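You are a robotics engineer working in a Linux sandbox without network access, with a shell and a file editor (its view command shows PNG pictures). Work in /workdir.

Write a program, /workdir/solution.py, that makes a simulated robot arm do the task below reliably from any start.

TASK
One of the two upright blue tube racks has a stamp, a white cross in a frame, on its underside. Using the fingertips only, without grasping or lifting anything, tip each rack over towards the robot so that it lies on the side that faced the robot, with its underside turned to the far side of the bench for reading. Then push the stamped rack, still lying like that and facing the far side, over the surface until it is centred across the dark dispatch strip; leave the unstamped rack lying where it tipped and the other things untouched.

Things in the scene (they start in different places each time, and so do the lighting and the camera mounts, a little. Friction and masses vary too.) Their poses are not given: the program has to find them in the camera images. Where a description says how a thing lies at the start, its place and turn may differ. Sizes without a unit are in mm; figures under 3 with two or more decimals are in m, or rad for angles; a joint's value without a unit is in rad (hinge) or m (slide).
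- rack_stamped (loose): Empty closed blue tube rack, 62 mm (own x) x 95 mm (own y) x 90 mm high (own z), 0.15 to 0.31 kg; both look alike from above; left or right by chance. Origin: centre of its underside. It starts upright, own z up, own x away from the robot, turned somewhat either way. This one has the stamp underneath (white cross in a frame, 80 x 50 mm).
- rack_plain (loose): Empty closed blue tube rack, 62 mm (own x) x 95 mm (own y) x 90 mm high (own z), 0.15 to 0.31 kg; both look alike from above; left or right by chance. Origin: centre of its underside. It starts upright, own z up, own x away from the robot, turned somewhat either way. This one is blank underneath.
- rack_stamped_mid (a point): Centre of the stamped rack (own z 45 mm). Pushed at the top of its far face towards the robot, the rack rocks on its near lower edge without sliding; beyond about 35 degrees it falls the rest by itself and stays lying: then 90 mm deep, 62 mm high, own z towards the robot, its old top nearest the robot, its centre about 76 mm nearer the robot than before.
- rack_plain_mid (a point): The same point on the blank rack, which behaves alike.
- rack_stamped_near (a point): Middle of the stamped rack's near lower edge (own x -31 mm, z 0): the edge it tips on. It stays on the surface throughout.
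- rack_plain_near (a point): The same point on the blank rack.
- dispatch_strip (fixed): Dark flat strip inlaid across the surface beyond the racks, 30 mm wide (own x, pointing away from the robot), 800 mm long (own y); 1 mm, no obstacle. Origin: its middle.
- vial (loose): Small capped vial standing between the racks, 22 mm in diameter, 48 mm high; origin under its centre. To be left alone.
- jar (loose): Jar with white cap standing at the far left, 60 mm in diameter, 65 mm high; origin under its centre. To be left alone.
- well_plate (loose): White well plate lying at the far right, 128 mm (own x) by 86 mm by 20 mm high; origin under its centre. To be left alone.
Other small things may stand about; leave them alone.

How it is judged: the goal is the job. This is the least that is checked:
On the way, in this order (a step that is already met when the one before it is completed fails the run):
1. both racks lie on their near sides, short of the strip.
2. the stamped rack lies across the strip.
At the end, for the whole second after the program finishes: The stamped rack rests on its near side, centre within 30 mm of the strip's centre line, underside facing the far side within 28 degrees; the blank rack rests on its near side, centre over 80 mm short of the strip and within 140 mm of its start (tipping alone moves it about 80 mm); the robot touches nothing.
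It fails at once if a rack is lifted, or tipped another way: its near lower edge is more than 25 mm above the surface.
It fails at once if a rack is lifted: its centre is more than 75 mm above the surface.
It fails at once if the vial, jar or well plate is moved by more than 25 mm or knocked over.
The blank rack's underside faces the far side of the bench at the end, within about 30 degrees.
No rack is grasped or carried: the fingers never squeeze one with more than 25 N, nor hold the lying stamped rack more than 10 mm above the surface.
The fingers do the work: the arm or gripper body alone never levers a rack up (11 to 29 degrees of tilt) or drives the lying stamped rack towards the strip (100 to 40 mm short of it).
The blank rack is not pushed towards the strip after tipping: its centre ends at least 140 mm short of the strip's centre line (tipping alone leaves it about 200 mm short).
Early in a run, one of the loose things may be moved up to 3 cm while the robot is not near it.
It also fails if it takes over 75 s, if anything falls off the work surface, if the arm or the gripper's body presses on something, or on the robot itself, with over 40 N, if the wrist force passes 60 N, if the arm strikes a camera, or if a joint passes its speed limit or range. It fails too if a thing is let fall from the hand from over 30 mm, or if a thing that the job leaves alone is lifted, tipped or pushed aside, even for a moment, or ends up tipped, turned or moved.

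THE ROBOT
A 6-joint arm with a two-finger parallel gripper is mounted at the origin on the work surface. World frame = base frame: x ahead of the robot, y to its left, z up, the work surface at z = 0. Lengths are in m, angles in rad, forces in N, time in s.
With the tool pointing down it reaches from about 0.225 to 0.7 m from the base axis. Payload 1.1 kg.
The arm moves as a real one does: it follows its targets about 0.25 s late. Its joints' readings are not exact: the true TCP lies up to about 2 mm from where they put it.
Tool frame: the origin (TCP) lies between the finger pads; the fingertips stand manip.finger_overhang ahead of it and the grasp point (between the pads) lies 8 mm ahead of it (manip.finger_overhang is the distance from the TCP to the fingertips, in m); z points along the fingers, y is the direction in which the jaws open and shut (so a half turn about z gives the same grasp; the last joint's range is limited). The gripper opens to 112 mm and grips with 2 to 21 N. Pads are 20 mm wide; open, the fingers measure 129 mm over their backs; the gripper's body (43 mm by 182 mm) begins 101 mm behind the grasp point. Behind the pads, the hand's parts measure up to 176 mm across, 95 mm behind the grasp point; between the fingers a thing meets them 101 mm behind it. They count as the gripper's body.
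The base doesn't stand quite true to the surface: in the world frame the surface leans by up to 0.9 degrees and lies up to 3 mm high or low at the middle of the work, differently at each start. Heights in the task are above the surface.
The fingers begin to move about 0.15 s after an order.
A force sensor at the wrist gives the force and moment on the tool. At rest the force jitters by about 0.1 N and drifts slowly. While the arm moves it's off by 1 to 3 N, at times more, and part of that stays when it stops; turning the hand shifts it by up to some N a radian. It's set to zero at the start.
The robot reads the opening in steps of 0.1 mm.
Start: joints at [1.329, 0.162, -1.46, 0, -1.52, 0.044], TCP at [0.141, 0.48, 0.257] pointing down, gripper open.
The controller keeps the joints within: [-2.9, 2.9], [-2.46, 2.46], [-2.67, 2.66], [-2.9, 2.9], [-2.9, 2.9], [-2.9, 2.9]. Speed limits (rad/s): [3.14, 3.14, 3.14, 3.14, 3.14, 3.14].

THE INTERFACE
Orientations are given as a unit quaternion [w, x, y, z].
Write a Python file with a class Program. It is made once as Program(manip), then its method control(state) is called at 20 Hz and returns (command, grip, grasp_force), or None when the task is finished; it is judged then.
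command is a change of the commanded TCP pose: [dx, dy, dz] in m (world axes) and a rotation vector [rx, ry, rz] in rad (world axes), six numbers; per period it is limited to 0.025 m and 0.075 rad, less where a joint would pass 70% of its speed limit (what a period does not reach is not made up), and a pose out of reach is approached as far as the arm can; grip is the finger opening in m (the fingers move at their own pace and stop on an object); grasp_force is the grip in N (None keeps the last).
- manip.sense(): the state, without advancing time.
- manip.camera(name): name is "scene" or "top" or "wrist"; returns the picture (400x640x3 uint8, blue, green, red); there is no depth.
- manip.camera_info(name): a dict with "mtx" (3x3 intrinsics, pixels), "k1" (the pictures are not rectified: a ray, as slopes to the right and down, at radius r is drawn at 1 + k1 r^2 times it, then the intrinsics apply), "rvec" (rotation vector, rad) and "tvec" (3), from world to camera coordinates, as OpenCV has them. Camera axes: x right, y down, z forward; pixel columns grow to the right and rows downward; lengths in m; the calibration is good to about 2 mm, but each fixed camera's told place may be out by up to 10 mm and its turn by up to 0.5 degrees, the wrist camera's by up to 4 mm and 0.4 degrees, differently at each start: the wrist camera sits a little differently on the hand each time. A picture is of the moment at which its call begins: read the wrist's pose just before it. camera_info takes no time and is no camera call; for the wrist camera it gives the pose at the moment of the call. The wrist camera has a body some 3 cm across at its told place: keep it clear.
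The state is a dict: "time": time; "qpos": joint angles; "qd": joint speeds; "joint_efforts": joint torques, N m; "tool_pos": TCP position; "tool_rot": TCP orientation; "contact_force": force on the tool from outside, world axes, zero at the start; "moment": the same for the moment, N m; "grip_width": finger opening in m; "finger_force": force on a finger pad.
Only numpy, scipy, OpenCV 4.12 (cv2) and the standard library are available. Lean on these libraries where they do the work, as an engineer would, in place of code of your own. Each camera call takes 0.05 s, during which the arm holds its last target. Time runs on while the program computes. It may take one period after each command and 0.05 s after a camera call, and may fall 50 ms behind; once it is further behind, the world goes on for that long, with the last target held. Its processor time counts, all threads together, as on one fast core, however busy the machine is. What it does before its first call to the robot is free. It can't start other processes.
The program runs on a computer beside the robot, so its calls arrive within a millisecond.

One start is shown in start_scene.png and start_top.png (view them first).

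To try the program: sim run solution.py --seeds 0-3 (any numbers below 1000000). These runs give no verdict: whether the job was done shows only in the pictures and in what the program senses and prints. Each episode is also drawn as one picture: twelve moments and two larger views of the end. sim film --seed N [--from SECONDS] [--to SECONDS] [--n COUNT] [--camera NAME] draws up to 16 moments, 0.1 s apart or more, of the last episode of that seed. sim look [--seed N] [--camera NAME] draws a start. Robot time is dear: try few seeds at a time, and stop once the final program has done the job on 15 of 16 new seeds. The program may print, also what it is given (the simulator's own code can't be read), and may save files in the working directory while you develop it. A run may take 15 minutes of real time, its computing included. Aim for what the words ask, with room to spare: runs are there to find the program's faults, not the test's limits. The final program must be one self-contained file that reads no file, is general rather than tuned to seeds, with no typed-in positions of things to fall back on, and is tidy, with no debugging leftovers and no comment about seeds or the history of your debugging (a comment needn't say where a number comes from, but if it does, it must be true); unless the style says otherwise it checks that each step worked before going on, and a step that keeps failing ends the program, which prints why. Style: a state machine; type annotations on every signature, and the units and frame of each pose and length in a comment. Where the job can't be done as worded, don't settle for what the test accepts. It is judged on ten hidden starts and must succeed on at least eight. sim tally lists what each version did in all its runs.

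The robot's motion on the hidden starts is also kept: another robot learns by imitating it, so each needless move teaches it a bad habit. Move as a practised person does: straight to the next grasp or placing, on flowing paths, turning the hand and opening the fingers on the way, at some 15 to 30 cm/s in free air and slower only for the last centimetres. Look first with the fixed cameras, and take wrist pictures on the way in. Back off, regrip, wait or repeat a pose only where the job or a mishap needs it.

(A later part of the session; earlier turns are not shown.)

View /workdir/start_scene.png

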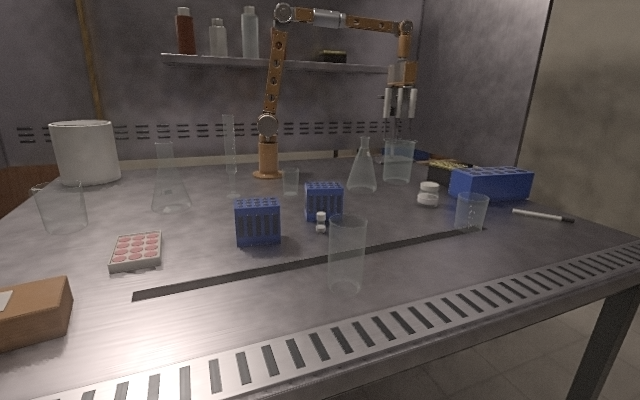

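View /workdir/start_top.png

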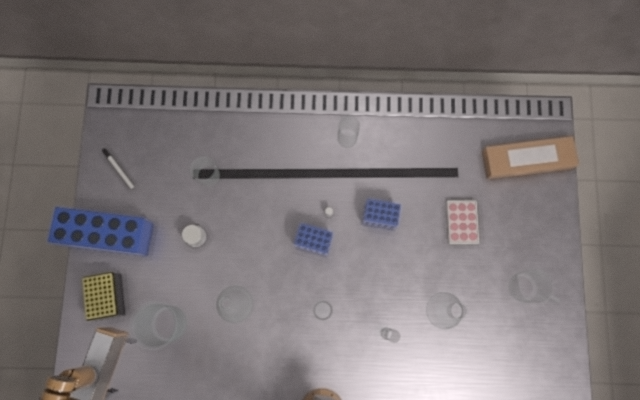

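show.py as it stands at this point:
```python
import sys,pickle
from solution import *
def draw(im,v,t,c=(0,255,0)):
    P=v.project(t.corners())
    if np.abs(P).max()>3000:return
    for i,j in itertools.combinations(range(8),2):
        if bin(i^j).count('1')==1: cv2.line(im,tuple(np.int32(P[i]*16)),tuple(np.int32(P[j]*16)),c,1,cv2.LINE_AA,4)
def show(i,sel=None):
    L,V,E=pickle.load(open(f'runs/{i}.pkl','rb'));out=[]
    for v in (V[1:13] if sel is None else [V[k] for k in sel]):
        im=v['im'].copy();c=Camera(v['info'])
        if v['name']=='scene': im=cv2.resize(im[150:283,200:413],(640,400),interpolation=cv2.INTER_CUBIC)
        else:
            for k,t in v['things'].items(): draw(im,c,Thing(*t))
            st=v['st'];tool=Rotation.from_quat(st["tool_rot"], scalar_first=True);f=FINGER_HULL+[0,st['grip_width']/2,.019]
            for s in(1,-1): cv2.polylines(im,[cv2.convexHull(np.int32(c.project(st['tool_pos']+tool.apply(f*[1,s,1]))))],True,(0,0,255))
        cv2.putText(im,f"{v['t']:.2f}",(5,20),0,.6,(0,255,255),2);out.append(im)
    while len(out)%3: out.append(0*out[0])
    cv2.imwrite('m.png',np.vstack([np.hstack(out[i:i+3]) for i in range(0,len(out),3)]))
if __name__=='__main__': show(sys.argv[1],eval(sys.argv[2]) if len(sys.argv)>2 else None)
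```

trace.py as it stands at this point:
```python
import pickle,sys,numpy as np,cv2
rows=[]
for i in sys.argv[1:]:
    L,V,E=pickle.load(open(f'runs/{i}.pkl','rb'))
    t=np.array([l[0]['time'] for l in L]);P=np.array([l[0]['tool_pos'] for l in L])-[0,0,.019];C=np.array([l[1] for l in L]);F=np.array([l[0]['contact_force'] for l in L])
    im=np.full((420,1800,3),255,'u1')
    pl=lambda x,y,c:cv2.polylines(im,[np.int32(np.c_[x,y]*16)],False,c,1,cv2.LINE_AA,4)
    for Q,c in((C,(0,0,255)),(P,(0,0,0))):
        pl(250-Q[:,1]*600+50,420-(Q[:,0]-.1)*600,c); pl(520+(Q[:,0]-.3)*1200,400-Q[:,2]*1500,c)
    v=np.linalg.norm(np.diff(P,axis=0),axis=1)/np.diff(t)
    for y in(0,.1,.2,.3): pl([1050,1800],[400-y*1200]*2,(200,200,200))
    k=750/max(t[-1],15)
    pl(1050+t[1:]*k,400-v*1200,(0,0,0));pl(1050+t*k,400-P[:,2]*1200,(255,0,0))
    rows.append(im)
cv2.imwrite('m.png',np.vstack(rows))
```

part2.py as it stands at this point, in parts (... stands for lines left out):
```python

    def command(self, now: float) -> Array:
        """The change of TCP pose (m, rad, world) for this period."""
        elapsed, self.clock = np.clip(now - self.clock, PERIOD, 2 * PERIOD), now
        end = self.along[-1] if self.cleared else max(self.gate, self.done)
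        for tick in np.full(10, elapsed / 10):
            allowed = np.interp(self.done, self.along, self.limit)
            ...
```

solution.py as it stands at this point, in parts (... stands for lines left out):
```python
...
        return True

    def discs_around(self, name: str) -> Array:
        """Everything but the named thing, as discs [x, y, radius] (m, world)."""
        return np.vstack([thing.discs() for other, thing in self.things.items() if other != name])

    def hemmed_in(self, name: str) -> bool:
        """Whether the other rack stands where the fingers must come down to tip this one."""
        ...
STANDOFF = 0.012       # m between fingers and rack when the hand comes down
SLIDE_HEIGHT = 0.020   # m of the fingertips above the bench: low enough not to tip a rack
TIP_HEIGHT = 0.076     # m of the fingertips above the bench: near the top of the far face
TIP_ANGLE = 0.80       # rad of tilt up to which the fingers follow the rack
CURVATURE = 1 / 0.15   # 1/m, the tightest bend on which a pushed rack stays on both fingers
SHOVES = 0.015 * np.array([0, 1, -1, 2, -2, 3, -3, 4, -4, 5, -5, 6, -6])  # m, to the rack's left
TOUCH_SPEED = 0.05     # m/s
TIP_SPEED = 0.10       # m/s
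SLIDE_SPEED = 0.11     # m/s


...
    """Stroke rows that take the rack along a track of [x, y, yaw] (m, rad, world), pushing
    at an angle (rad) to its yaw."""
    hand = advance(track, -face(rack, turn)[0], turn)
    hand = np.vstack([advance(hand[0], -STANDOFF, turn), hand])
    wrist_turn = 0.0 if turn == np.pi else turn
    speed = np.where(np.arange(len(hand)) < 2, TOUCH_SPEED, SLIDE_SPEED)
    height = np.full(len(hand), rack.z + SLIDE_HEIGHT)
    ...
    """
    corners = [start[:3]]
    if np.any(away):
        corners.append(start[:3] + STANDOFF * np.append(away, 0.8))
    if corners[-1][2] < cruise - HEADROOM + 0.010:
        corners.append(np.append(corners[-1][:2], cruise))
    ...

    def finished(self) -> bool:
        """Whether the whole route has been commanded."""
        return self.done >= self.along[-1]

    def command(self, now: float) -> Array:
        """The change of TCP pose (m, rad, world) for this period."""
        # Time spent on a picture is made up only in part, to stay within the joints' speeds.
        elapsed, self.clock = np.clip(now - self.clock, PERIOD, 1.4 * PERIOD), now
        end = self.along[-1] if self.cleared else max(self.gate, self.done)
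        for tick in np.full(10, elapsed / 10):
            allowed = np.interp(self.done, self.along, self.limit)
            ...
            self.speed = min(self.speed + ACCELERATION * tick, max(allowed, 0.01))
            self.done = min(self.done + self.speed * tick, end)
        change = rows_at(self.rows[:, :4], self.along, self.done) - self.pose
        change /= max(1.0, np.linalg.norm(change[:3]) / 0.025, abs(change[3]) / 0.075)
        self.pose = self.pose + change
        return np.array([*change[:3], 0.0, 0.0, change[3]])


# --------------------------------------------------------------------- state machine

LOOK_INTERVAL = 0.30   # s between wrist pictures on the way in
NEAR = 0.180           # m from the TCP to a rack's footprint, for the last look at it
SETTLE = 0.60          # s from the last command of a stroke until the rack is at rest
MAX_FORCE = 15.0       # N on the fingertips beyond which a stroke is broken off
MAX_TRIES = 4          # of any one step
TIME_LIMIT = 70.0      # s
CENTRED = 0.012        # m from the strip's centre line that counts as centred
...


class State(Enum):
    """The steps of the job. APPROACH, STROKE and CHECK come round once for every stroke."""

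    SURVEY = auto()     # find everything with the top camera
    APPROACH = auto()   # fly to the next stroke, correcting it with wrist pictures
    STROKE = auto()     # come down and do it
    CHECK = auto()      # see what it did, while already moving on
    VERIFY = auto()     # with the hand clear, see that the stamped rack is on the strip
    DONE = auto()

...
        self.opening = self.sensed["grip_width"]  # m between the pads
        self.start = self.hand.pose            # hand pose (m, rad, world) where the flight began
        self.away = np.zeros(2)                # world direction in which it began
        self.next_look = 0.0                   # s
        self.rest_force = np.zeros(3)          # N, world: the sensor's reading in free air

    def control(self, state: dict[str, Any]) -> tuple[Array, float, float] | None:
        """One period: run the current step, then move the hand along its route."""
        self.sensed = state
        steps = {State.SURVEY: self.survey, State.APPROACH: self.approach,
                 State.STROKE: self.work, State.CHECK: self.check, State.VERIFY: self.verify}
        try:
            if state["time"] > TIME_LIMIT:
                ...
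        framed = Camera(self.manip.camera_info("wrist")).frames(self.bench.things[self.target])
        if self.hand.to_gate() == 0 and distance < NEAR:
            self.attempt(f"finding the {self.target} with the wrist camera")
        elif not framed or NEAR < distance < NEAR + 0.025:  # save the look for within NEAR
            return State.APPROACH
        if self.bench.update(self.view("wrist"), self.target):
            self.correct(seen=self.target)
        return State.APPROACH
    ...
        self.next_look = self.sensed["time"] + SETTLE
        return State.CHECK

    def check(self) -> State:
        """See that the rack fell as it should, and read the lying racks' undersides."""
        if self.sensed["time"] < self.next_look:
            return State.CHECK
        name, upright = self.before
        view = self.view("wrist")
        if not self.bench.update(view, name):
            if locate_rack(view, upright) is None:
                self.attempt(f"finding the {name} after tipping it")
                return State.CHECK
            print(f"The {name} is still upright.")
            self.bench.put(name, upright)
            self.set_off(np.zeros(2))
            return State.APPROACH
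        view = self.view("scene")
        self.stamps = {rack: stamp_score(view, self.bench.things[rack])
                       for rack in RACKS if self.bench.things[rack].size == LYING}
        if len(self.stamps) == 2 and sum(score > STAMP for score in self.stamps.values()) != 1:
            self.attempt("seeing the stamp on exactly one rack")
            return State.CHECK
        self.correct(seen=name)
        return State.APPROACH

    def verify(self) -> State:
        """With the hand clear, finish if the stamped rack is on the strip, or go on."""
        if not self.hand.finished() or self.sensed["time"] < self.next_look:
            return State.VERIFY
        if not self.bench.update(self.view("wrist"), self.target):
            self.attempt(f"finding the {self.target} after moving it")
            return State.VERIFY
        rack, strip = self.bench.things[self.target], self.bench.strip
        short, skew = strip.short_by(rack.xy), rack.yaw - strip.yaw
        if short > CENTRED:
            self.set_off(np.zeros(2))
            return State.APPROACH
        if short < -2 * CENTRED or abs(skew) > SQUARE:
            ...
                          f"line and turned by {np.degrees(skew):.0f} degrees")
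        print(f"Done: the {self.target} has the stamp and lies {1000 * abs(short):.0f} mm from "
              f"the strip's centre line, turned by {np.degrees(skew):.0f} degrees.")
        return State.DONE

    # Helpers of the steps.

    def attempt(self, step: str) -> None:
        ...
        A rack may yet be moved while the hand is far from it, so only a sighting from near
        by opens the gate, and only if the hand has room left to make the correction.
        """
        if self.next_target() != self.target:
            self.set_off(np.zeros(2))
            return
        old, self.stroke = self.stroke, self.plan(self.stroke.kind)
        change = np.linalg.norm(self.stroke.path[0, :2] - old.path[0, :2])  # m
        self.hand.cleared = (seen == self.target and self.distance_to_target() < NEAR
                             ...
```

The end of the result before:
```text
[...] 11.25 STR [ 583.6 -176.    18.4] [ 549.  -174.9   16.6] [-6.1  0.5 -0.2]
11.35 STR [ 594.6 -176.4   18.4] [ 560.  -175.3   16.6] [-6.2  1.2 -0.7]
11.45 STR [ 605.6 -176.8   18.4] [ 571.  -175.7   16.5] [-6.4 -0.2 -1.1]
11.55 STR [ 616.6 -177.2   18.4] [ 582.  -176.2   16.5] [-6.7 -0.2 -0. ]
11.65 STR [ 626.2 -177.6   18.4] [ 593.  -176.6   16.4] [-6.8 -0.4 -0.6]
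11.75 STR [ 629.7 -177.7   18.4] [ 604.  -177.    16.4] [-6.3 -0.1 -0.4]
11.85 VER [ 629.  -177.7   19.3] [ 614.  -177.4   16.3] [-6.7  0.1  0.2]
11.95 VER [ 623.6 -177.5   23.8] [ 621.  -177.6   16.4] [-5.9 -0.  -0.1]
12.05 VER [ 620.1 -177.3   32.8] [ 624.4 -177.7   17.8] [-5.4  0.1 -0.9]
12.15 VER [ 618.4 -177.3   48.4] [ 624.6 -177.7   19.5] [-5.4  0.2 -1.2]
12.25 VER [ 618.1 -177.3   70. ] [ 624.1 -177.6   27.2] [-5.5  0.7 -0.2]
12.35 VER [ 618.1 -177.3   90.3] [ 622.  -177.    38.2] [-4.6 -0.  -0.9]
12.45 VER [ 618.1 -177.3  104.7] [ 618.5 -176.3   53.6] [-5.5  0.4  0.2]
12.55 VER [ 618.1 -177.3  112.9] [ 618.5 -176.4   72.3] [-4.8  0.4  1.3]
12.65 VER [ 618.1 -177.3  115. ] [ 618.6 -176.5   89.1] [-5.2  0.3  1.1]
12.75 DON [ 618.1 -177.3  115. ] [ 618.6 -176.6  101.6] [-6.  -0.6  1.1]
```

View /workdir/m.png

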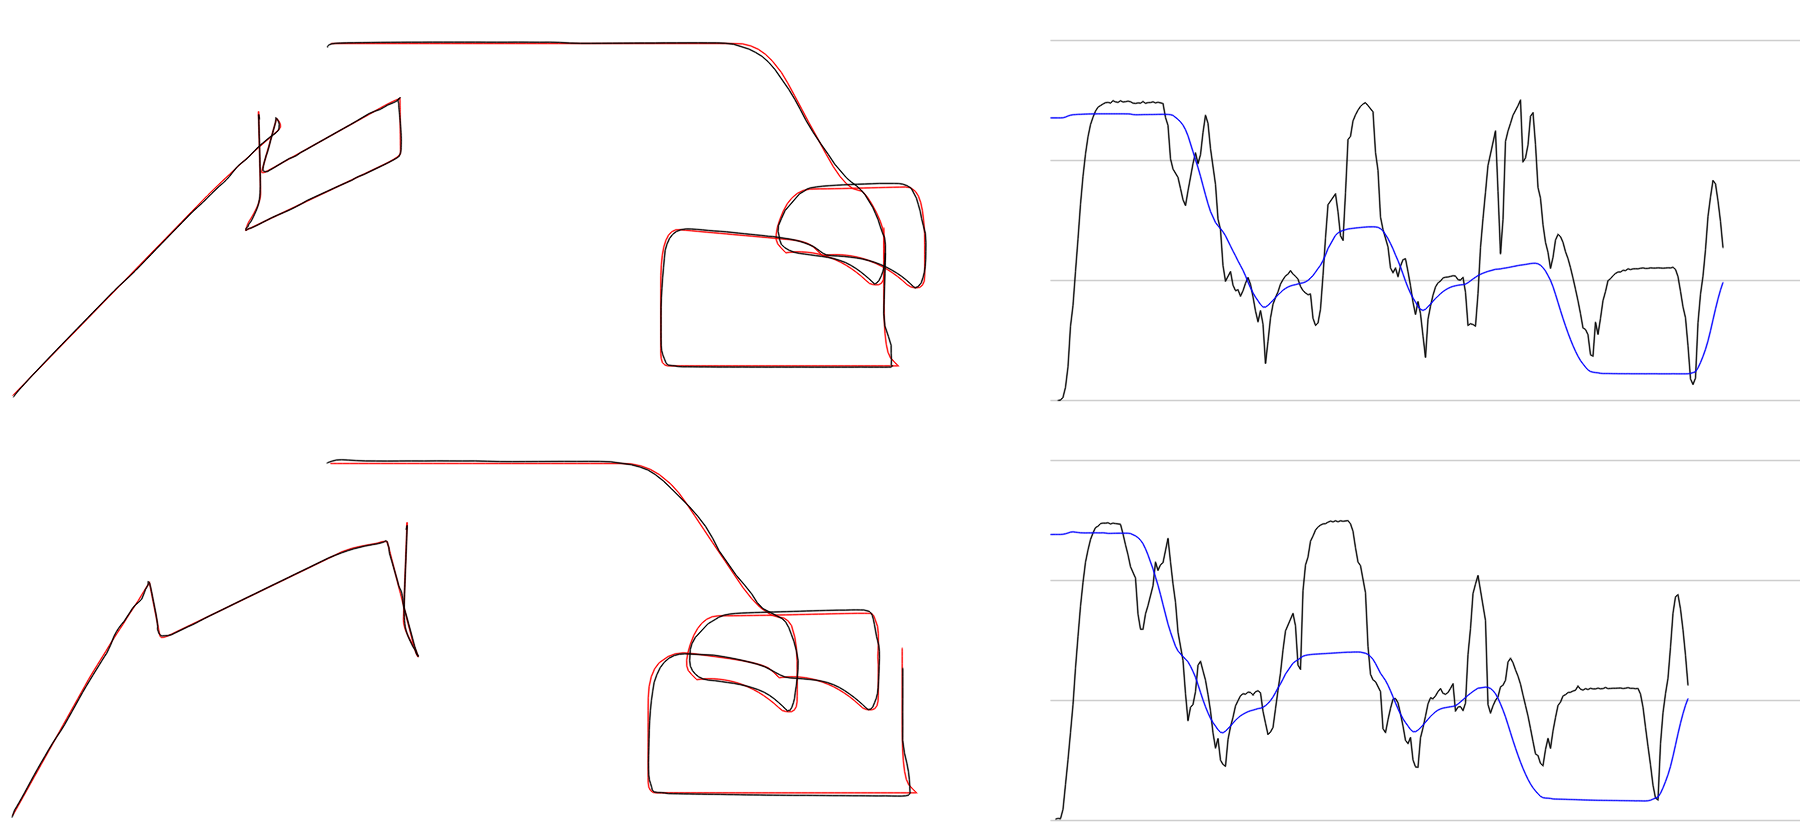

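```bash
cd /workdir; python3 - <<'E'
s=open('solution.py').read()
def cut(s,x,y,new):
    i=s.index(x);j=s.index(y,i) if y else len(s);return s[:i]+new+s[j:]
def rep(a,b):
    global s
    assert a in s,a
    s=s.replace(a,b)
rep('''    hand = np.vstack([advance(hand[0], -STANDOFF, turn), hand])
''','''    hand = np.vstack([advance(hand[0], -STANDOFF, turn), hand, advance(hand[-1], FOLLOW, turn)])
''')
rep("TIP_ANGLE =","FOLLOW = 0.005         # m added to a slide: the lagging arm turns back that much early\nTIP_ANGLE =")
rep("SLIDE_SPEED = 0.11 ","SLIDE_SPEED = 0.12 ")
rep("start[:3] + STANDOFF * np.append(away, 0.8)","start[:3] + np.append(0.020 * away, 0.006)")
rep('''        # Time spent on a picture is made up only in part, to stay within the joints' speeds.
        elapsed, self.clock = np.clip(now - self.clock, PERIOD, 1.4 * PERIOD), now
''','''        elapsed, self.clock = np.clip(now - self.clock, PERIOD, 2 * PERIOD), now
''')
rep('''        change /= max(1.0, np.linalg.norm(change[:3]) / 0.025, abs(change[3]) / 0.075)
''','''        # The controller drops what the joints cannot do in one period, so never ask for that.
        radius, azimuth = np.hypot(*self.pose[:2]), np.arctan2(self.pose[1], self.pose[0])
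        stride = np.interp(radius, [0.58, 0.74], [0.024, 0.012])  # m: less on a stretched elbow
        swing = change[:2] @ heading(azimuth + np.pi / 2) / radius  # rad of the base joint
        change /= max(1.0, np.linalg.norm(change[:3]) / stride, abs(change[3]) / 0.07,
                      abs(change[3] - swing) / 0.09)
''')
rep('''        return self.done >= self.along[-1]''','''        return self.done >= self.along[-1]''')
rep('''        """Everything but the named thing, as discs [x, y, radius] (m, world)."""
        return np.vstack([thing.discs() for other, thing in self.things.items() if other != name])
''','''        """The other things as discs [x, y, radius] (m, world): the 24 nearest the named one's
        lane, which runs along world x."""
        discs = np.vstack([thing.discs() for other, thing in self.things.items() if other != name])
        return discs[np.argsort(np.abs(discs[:, 1] - self.things[name].xy[1]))[:24]]
''') if 0 else None
rep('''        """Everything but the named thing, as discs [x, y, radius] (m, world)."""
        return np.vstack([thing.discs() for other, thing in self.things.items() if other != name])
''','''        """The other things near the named one's lane, as discs [x, y, radius] (m, world)."""
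        discs = np.vstack([thing.discs() for other, thing in self.things.items() if other != name])
        aside = np.abs(discs[:, 1] - self.things[name].xy[1]) - discs[:, 2]
        return discs[aside <= max(0.20, aside.min())]
''')
rep("    CHECK = auto()      # see what it did, while already moving on\n","    CHECK = auto()      # see that a tipped rack fell, while already moving on\n    READ = auto()       # read the undersides with the scene camera, still moving on\n")
rep("APPROACH, STROKE and CHECK come round once for every stroke.","APPROACH and STROKE come round once for every stroke.")
rep('''State.STROKE: self.work, State.CHECK: self.check, State.VERIFY: self.verify}''','''State.STROKE: self.work, State.CHECK: self.check, State.READ: self.read,
                 State.VERIFY: self.verify}''')
s=cut(s,"    def check(self)","    def verify(",'''    def check(self) -> State:
        """See that the rack fell as it should."""
        if self.sensed["time"] < self.next_look:
            return State.CHECK
        name, upright = self.before
        view = self.view("wrist")
        if self.bench.update(view, name):
            self.correct(seen=name)
            return State.READ
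        if locate_rack(view, upright) is None:
            self.attempt(f"finding the {name} after tipping it")
            return State.CHECK
        print(f"The {name} is still upright.")
        self.bench.put(name, upright)
        self.target = name
        self.set_off(np.zeros(2))
        return State.APPROACH

    def read(self) -> State:
        """Look for the stamp on the lying racks; once both lie, just one must show it."""
        if self.sensed["time"] < self.next_look:
            return State.READ
        view = self.view("scene")
        self.stamps = {name: stamp_score(view, self.bench.things[name])
                       for name in RACKS if self.bench.things[name].size == LYING}
        if len(self.stamps) == 2 and sum(score > STAMP for score in self.stamps.values()) != 1:
            self.attempt("seeing the stamp on exactly one rack")
            self.hand.cleared = False
            return State.READ
        if self.next_target() != self.target:
            self.set_off(np.zeros(2))
        return State.APPROACH

''')
rep('''        if self.next_target() != self.target:
            self.set_off(np.zeros(2))
            return
        old,''','''        old,''')
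rep('''        elif not framed or NEAR < distance < NEAR + 0.025:  # save the look for within NEAR
            return State.APPROACH
''','''        elif not framed or distance > NEAR and self.sensed["time"] < self.next_far_look:
            return State.APPROACH
        self.next_far_look = self.sensed["time"] + FAR_LOOK_INTERVAL
''')
rep("        self.next_look = 0.0                   # s\n","        self.next_look = 0.0                   # s\n        self.next_far_look = 0.0               # s\n")
rep("LOOK_INTERVAL = 0.30   # s between wrist pictures on the way in\n","LOOK_INTERVAL = 0.19   # s at least between pictures\nFAR_LOOK_INTERVAL = 0.7  # s between wrist pictures while the rack is not yet near\n")
rep("SETTLE = 0.60 ","SETTLE = 0.45 ")
rep("MAX_TRIES = 4 ","MAX_TRIES = 5 ")
rep("        return State.DONE\n\n    # Helpers","        return State.DONE\n\n    # Helpers")
open('solution.py','w').write(s)
E
cat > go.sh <<'E'
cat solution.py tail.py > dev.py; sim run dev.py --seeds $1 | grep -v "^  printed"
E
for k in 27 32 37; do sh go.sh $k; cat $(ls -t runs/*.txt | head -1); done
```

```text
seed 27: ran (16.95 s)
  peaks (forces smoothed over 0.04 s; joint_speed as a share of its limit): {'wrist_N': 5.62, 'joint_speed': 0.37}
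    Done: the right rack has the stamp and lies 2 mm from the strip's centre line, turned by -0 degrees.
    id 83961583 offsets {'left ': [-4.0, 3.0], 'jar': [0.0, 5.0], 'vial': [-4.0, 7.0], 'right': [5.0, -12.0]} short [256, -2] yaw [0, 1] stamps [0.27, 0.91] strokes ['tip o left 1', 'shoveright 1', 'tip oright 1', 'push right 1'] other [('finding the right rack with the wrist camera', 2)]
seed 27 drawn, picture: /workdir/pics/film_13_27.png
1 run
0.00 SUR>APP t   cpu267 l TIP17 g607 L(516.7,136.7,1.6d,z0.0) R(639.9,-21.5,11.3d,z0.0) v[528.  -2.] strip700.8 []
1.75 APP>APP w   cpu 56 l TIP17 g213 L(514.1,138.5,0.7d,z-1.9) R(637.3,-19.6,11.3d,z-1.9) v[525.  -0.] strip698.3 []
2.45 APP>APP w   cpu 90 l TIP17 g59 L(512.7,138.7,0.1d,z-3.0) R(637.1,-17.8,11.3d,z-3.0) v[525.   2.] strip698.1 []
2.75 APP>APP w   cpu 60 l TIP17 g18 L(513.0,139.8,-0.0d,z-0.7) R(636.9,-16.6,11.3d,z-0.7) v[525.   3.] strip697.9 []
3.00 APP>STR     cpu  1 l TIP17 g-12 L(513.0,139.8,-0.0d,z-0.7) R(636.9,-16.6,11.3d,z-0.7) v[525.   3.] strip697.9 []
4.30 STR>CHE     cpu 30 r SHOVE9 g226 L(437.0,139.8,-0.0d,z-0.7) R(636.9,-16.6,11.3d,z-0.7) v[525.   3.] strip697.9 []
4.75 CHE>REA w   cpu 72 r SHOVE9 g168 L(437.6,139.6,-0.1d,z-0.7) R(636.7,-18.2,11.3d,z-0.7) v[525.   1.] strip697.7 []
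4.95 REA>APP s   cpu 28 r SHOVE9 g143 L(437.6,139.6,-0.1d,z-0.7) R(636.7,-18.2,11.3d,z-0.7) v[525.   1.] strip697.7 [0.24]
6.30 APP>APP w   cpu 50 r SHOVE9 g13 L(437.6,139.6,-0.1d,z-0.7) R(645.1,-33.4,12.1d,z-0.1) v[525.   5.] strip699.4 [0.24]
6.65 APP>APP w   cpu 68 r SHOVE9 g-1 L(437.6,139.6,-0.1d,z-0.7) R(645.1,-33.2,12.2d,z-0.2) v[524.   5.] strip699.3 [0.24]
6.75 APP>STR     cpu  0 r SHOVE9 g-4 L(437.6,139.6,-0.1d,z-0.7) R(645.1,-33.2,12.2d,z-0.2) v[524.   5.] strip699.3 [0.24]
8.15 STR>APP     cpu  6 r TIP17 g225 L(437.6,139.6,-0.1d,z-0.7) R(648.2,-47.9,12.2d,z-0.2) v[524.   5.] strip699.3 [0.24]
9.30 APP>APP w   cpu 70 r TIP17 g86 L(437.6,139.6,-0.1d,z-0.7) R(649.6,-50.6,12.9d,z-1.1) v[524.   5.] strip699.2 [0.24]
10.45 APP>STR     cpu  2 r TIP17 g-8 L(437.6,139.6,-0.1d,z-0.7) R(649.6,-50.6,12.9d,z-1.1) v[524.   5.] strip699.2 [0.24]
11.80 STR>CHE     cpu  8 r PUSH17 g127 L(437.6,139.6,-0.1d,z-0.7) R(575.5,-67.6,12.9d,z-1.1) v[524.   5.] strip699.2 [0.24]
12.25 CHE>REA w   cpu 61 r PUSH17 g31 L(437.6,139.6,-0.1d,z-0.7) R(580.1,-68.5,12.7d,z-1.6) v[524.   5.] strip699.2 [0.24]
12.45 REA>APP s   cpu 33 r PUSH17 g6 L(437.6,139.6,-0.1d,z-0.7) R(580.1,-68.5,12.7d,z-1.6) v[524.   5.] strip699.2 [0.27, 0.91]
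12.60 APP>STR     cpu  1 r PUSH17 g-10 L(437.6,139.6,-0.1d,z-0.7) R(580.1,-68.5,12.7d,z-1.6) v[524.   5.] strip699.2 [0.27, 0.91]
14.65 STR>VER     cpu  2 r PUSH17 g106 L(437.6,139.6,-0.1d,z-0.7) R(701.2,-62.3,1.5d,z-1.6) v[524.   5.] strip699.2 [0.27, 0.91]
15.60 VER>DON w   cpu 54 r PUSH17 g0 L(437.6,139.6,-0.1d,z-0.7) R(701.7,-66.7,1.3d,z-0.2) v[524.   5.] strip697.5w [0.27, 0.91]
seed 32: ran (18.65 s)
  peaks (forces smoothed over 0.04 s; joint_speed as a share of its limit): {'wrist_N': 3.04, 'joint_speed': 0.39}
    Done: the right rack has the stamp and lies 1 mm from the strip's centre line, turned by -1 degrees.
    id 85518359 offsets {'left ': [0.0, -20.0], 'jar': [1.0, -15.0], 'right': [-10.0, -47.0], 'vial': [4.0, -18.0]} short [163, 1] yaw [1, -1] stamps [0.13, 0.82] strokes ['tip o left 1', 'tip oright 1', 'shoveright 1', 'push right 1'] other []
seed 32 drawn, picture: /workdir/pics/film_14_32.png
1 run
0.00 SUR>APP t   cpu265 l TIP17 g633 L(620.3,261.6,4.1d,z0.0) R(481.3,-12.8,9.8d,z0.0) v[556. -26.] strip698.0 []
1.80 APP>APP w   cpu 64 l TIP17 g231 L(619.1,238.4,0.7d,z0.9) R(481.2,-31.9,9.8d,z0.9) v[556. -45.] strip698.1 []
2.50 APP>APP w   cpu 57 l TIP17 g81 L(619.8,240.1,0.5d,z-5.0) R(481.5,-31.1,9.8d,z-5.0) v[556. -44.] strip696.6w []
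2.90 APP>APP w   cpu 73 l TIP17 g22 L(620.5,241.8,0.7d,z-2.4) R(481.9,-30.2,9.8d,z-2.4) v[557. -43.] strip698.0w []
3.15 APP>STR     cpu  1 l TIP17 g-8 L(620.5,241.8,0.7d,z-2.4) R(481.9,-30.2,9.8d,z-2.4) v[557. -43.] strip698.0w []
4.50 STR>CHE     cpu  5 r TIP17 g308 L(544.5,240.9,0.7d,z-2.4) R(481.9,-30.2,9.8d,z-2.4) v[557. -43.] strip698.0w []
4.95 CHE>REA w   cpu 69 r TIP17 g237 L(538.8,239.3,1.2d,z-0.2) R(481.9,-30.2,9.8d,z-0.2) v[557. -43.] strip698.0w []
5.15 REA>APP s   cpu 32 r TIP17 g193 L(538.8,239.3,1.2d,z-0.2) R(481.9,-30.2,9.8d,z-0.2) v[557. -43.] strip698.0w [0.11]
5.70 APP>APP w   cpu100 r TIP17 g90 L(538.8,239.3,1.2d,z-0.2) R(469.9,-62.3,8.9d,z-2.0) v[552. -48.] strip698.0w [0.11]
6.20 APP>APP w   cpu 55 r TIP17 g8 L(538.8,239.3,1.2d,z-0.2) R(471.5,-59.8,8.3d,z-1.6) v[554. -46.] strip698.0w [0.11]
6.40 APP>STR     cpu  1 r TIP17 g-12 L(538.8,239.3,1.2d,z-0.2) R(471.5,-59.8,8.3d,z-1.6) v[554. -46.] strip698.0w [0.11]
7.70 STR>CHE     cpu 31 r SHOVE9 g106 L(538.8,239.3,1.2d,z-0.2) R(396.3,-70.7,8.3d,z-1.6) v[554. -46.] strip698.0w [0.11]
8.15 CHE>REA w   cpu114 r SHOVE9 g72 L(538.8,239.3,1.2d,z-0.2) R(394.7,-70.1,7.6d,z0.3) v[554. -46.] strip698.0w [0.11]
8.35 REA>APP s   cpu 25 r SHOVE9 g62 L(538.8,239.3,1.2d,z-0.2) R(394.7,-70.1,7.6d,z0.3) v[554. -46.] strip698.0w [0.13, 0.82]
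9.40 APP>STR     cpu  1 r SHOVE9 g-9 L(538.8,239.3,1.2d,z-0.2) R(394.7,-70.1,7.6d,z0.3) v[554. -46.] strip698.0w [0.13, 0.82]
10.60 STR>APP     cpu 10 r PUSH34 g211 L(538.8,239.3,1.2d,z-0.2) R(398.6,-99.8,7.6d,z0.3) v[554. -46.] strip698.0w [0.13, 0.82]
11.65 APP>APP w   cpu 89 r PUSH34 g92 L(538.8,239.3,1.2d,z-0.2) R(398.1,-100.6,7.9d,z-0.3) v[560. -44.] strip698.0w [0.13, 0.82]
12.80 APP>STR     cpu  1 r PUSH34 g-10 L(538.8,239.3,1.2d,z-0.2) R(398.1,-100.6,7.9d,z-0.3) v[560. -44.] strip698.0w [0.13, 0.82]
16.35 STR>VER     cpu  2 r PUSH34 g104 L(538.8,239.3,1.2d,z-0.2) R(696.4,-139.9,-0.7d,z-0.3) v[560. -44.] strip698.0w [0.13, 0.82]
17.30 VER>DON w   cpu 95 r PUSH34 g0 L(538.8,239.3,1.2d,z-0.2) R(695.9,-141.6,-1.2d,z3.6) v[560. -44.] strip698.9w [0.13, 0.82]
seed 37: ran (15.6 s)
  peaks (forces smoothed over 0.04 s; joint_speed as a share of its limit): {'wrist_N': 1.81, 'joint_speed': 0.19}
    Done: the right rack has the stamp and lies 1 mm from the strip's centre line, turned by -0 degrees.
    id 98562165 offsets {'left ': [-18.0, -12.0], 'jar': [-1.0, -3.0], 'vial': [-6.0, -1.0], 'right': [-10.0, -0.0]} short [199, -1] yaw [4, -1] stamps [0.16, 0.87] strokes ['tip o left 1', 'tip oright 1', 'push right 1'] other []
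seed 37 drawn, picture: /workdir/pics/film_15_37.png
1 run
0.00 SUR>APP t   cpu367 l TIP28 g617 L(590.4,242.7,0.2d,z0.0) R(497.5,-108.3,7.6d,z0.0) v[466.   8.] strip679.3 []
1.70 APP>APP w   cpu 81 l TIP28 g236 L(584.1,238.0,-0.9d,z-8.5) R(491.8,-109.1,7.6d,z-8.5) v[460.   7.] strip673.7 []
2.40 APP>APP w   cpu 73 l TIP28 g82 L(585.2,238.9,-1.1d,z-10.6) R(492.3,-112.1,7.6d,z-10.6) v[456.   3.] strip671.9w []
2.80 APP>APP w   cpu 92 l TIP28 g25 L(572.1,230.8,-1.5d,z-9.1) R(487.6,-113.3,7.6d,z-9.1) v[456.   3.] strip675.5w []
3.10 APP>STR     cpu  2 l TIP28 g-7 L(572.1,230.8,-1.5d,z-9.1) R(487.6,-113.3,7.6d,z-9.1) v[456.   3.] strip675.5w []
5.90 STR>CHE     cpu  9 r TIP17 g377 L(481.4,224.7,4.3d,z-9.1) R(487.6,-113.3,7.6d,z-9.1) v[456.   3.] strip675.5w []
6.40 CHE>REA w   cpu 84 r TIP17 g297 L(478.3,224.8,4.0d,z-8.7) R(487.6,-113.3,7.6d,z-8.7) v[456.   3.] strip675.5w []
6.60 REA>APP s   cpu 23 r TIP17 g249 L(478.3,224.8,4.0d,z-8.7) R(487.6,-113.3,7.6d,z-8.7) v[456.   3.] strip675.5w [0.14]
7.30 APP>APP w   cpu 76 r TIP17 g72 L(478.3,224.8,4.0d,z-8.7) R(486.0,-109.6,5.1d,z-5.4) v[460.   7.] strip675.5w [0.14]
7.60 APP>APP w   cpu 65 r TIP17 g23 L(478.3,224.8,4.0d,z-8.7) R(487.4,-108.3,6.3d,z-4.8) v[460.   7.] strip675.5w [0.14]
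7.90 APP>STR     cpu  2 r TIP17 g-11 L(478.3,224.8,4.0d,z-8.7) R(487.4,-108.3,6.3d,z-4.8) v[460.   7.] strip675.5w [0.14]
9.20 STR>CHE     cpu 12 r PUSH31 g133 L(478.3,224.8,4.0d,z-8.7) R(411.9,-116.7,6.3d,z-4.8) v[460.   7.] strip675.5w [0.14]
9.65 CHE>REA w   cpu 88 r PUSH31 g41 L(478.3,224.8,4.0d,z-8.7) R(408.4,-118.5,6.2d,z-3.8) v[460.   7.] strip675.5w [0.14]
9.85 REA>APP s   cpu 33 r PUSH31 g16 L(478.3,224.8,4.0d,z-8.7) R(408.4,-118.5,6.2d,z-3.8) v[460.   7.] strip675.5w [0.16, 0.87]
10.05 APP>STR     cpu  1 r PUSH31 g-9 L(478.3,224.8,4.0d,z-8.7) R(408.4,-118.5,6.2d,z-3.8) v[460.   7.] strip675.5w [0.16, 0.87]
13.30 STR>VER     cpu  4 r PUSH31 g108 L(478.3,224.8,4.0d,z-8.7) R(673.6,-121.6,-0.9d,z-3.8) v[460.   7.] strip675.5w [0.16, 0.87]
14.25 VER>DON w   cpu 76 r PUSH31 g0 L(478.3,224.8,4.0d,z-8.7) R(673.3,-124.0,-1.0d,z-3.7) v[460.   7.] strip673.9w [0.16, 0.87]
```

View /workdir/pics/film_13_27.png

View /workdir/pics/film_14_32.png

```bash
cd /workdir; python3 show.py 85518359 "[1,2,3,4,6,7,8,10,11]"; mv m.png m2.png; python3 trace.py 83961583 85518359 98562165
```

View /workdir/m.png

View /workdir/m2.png

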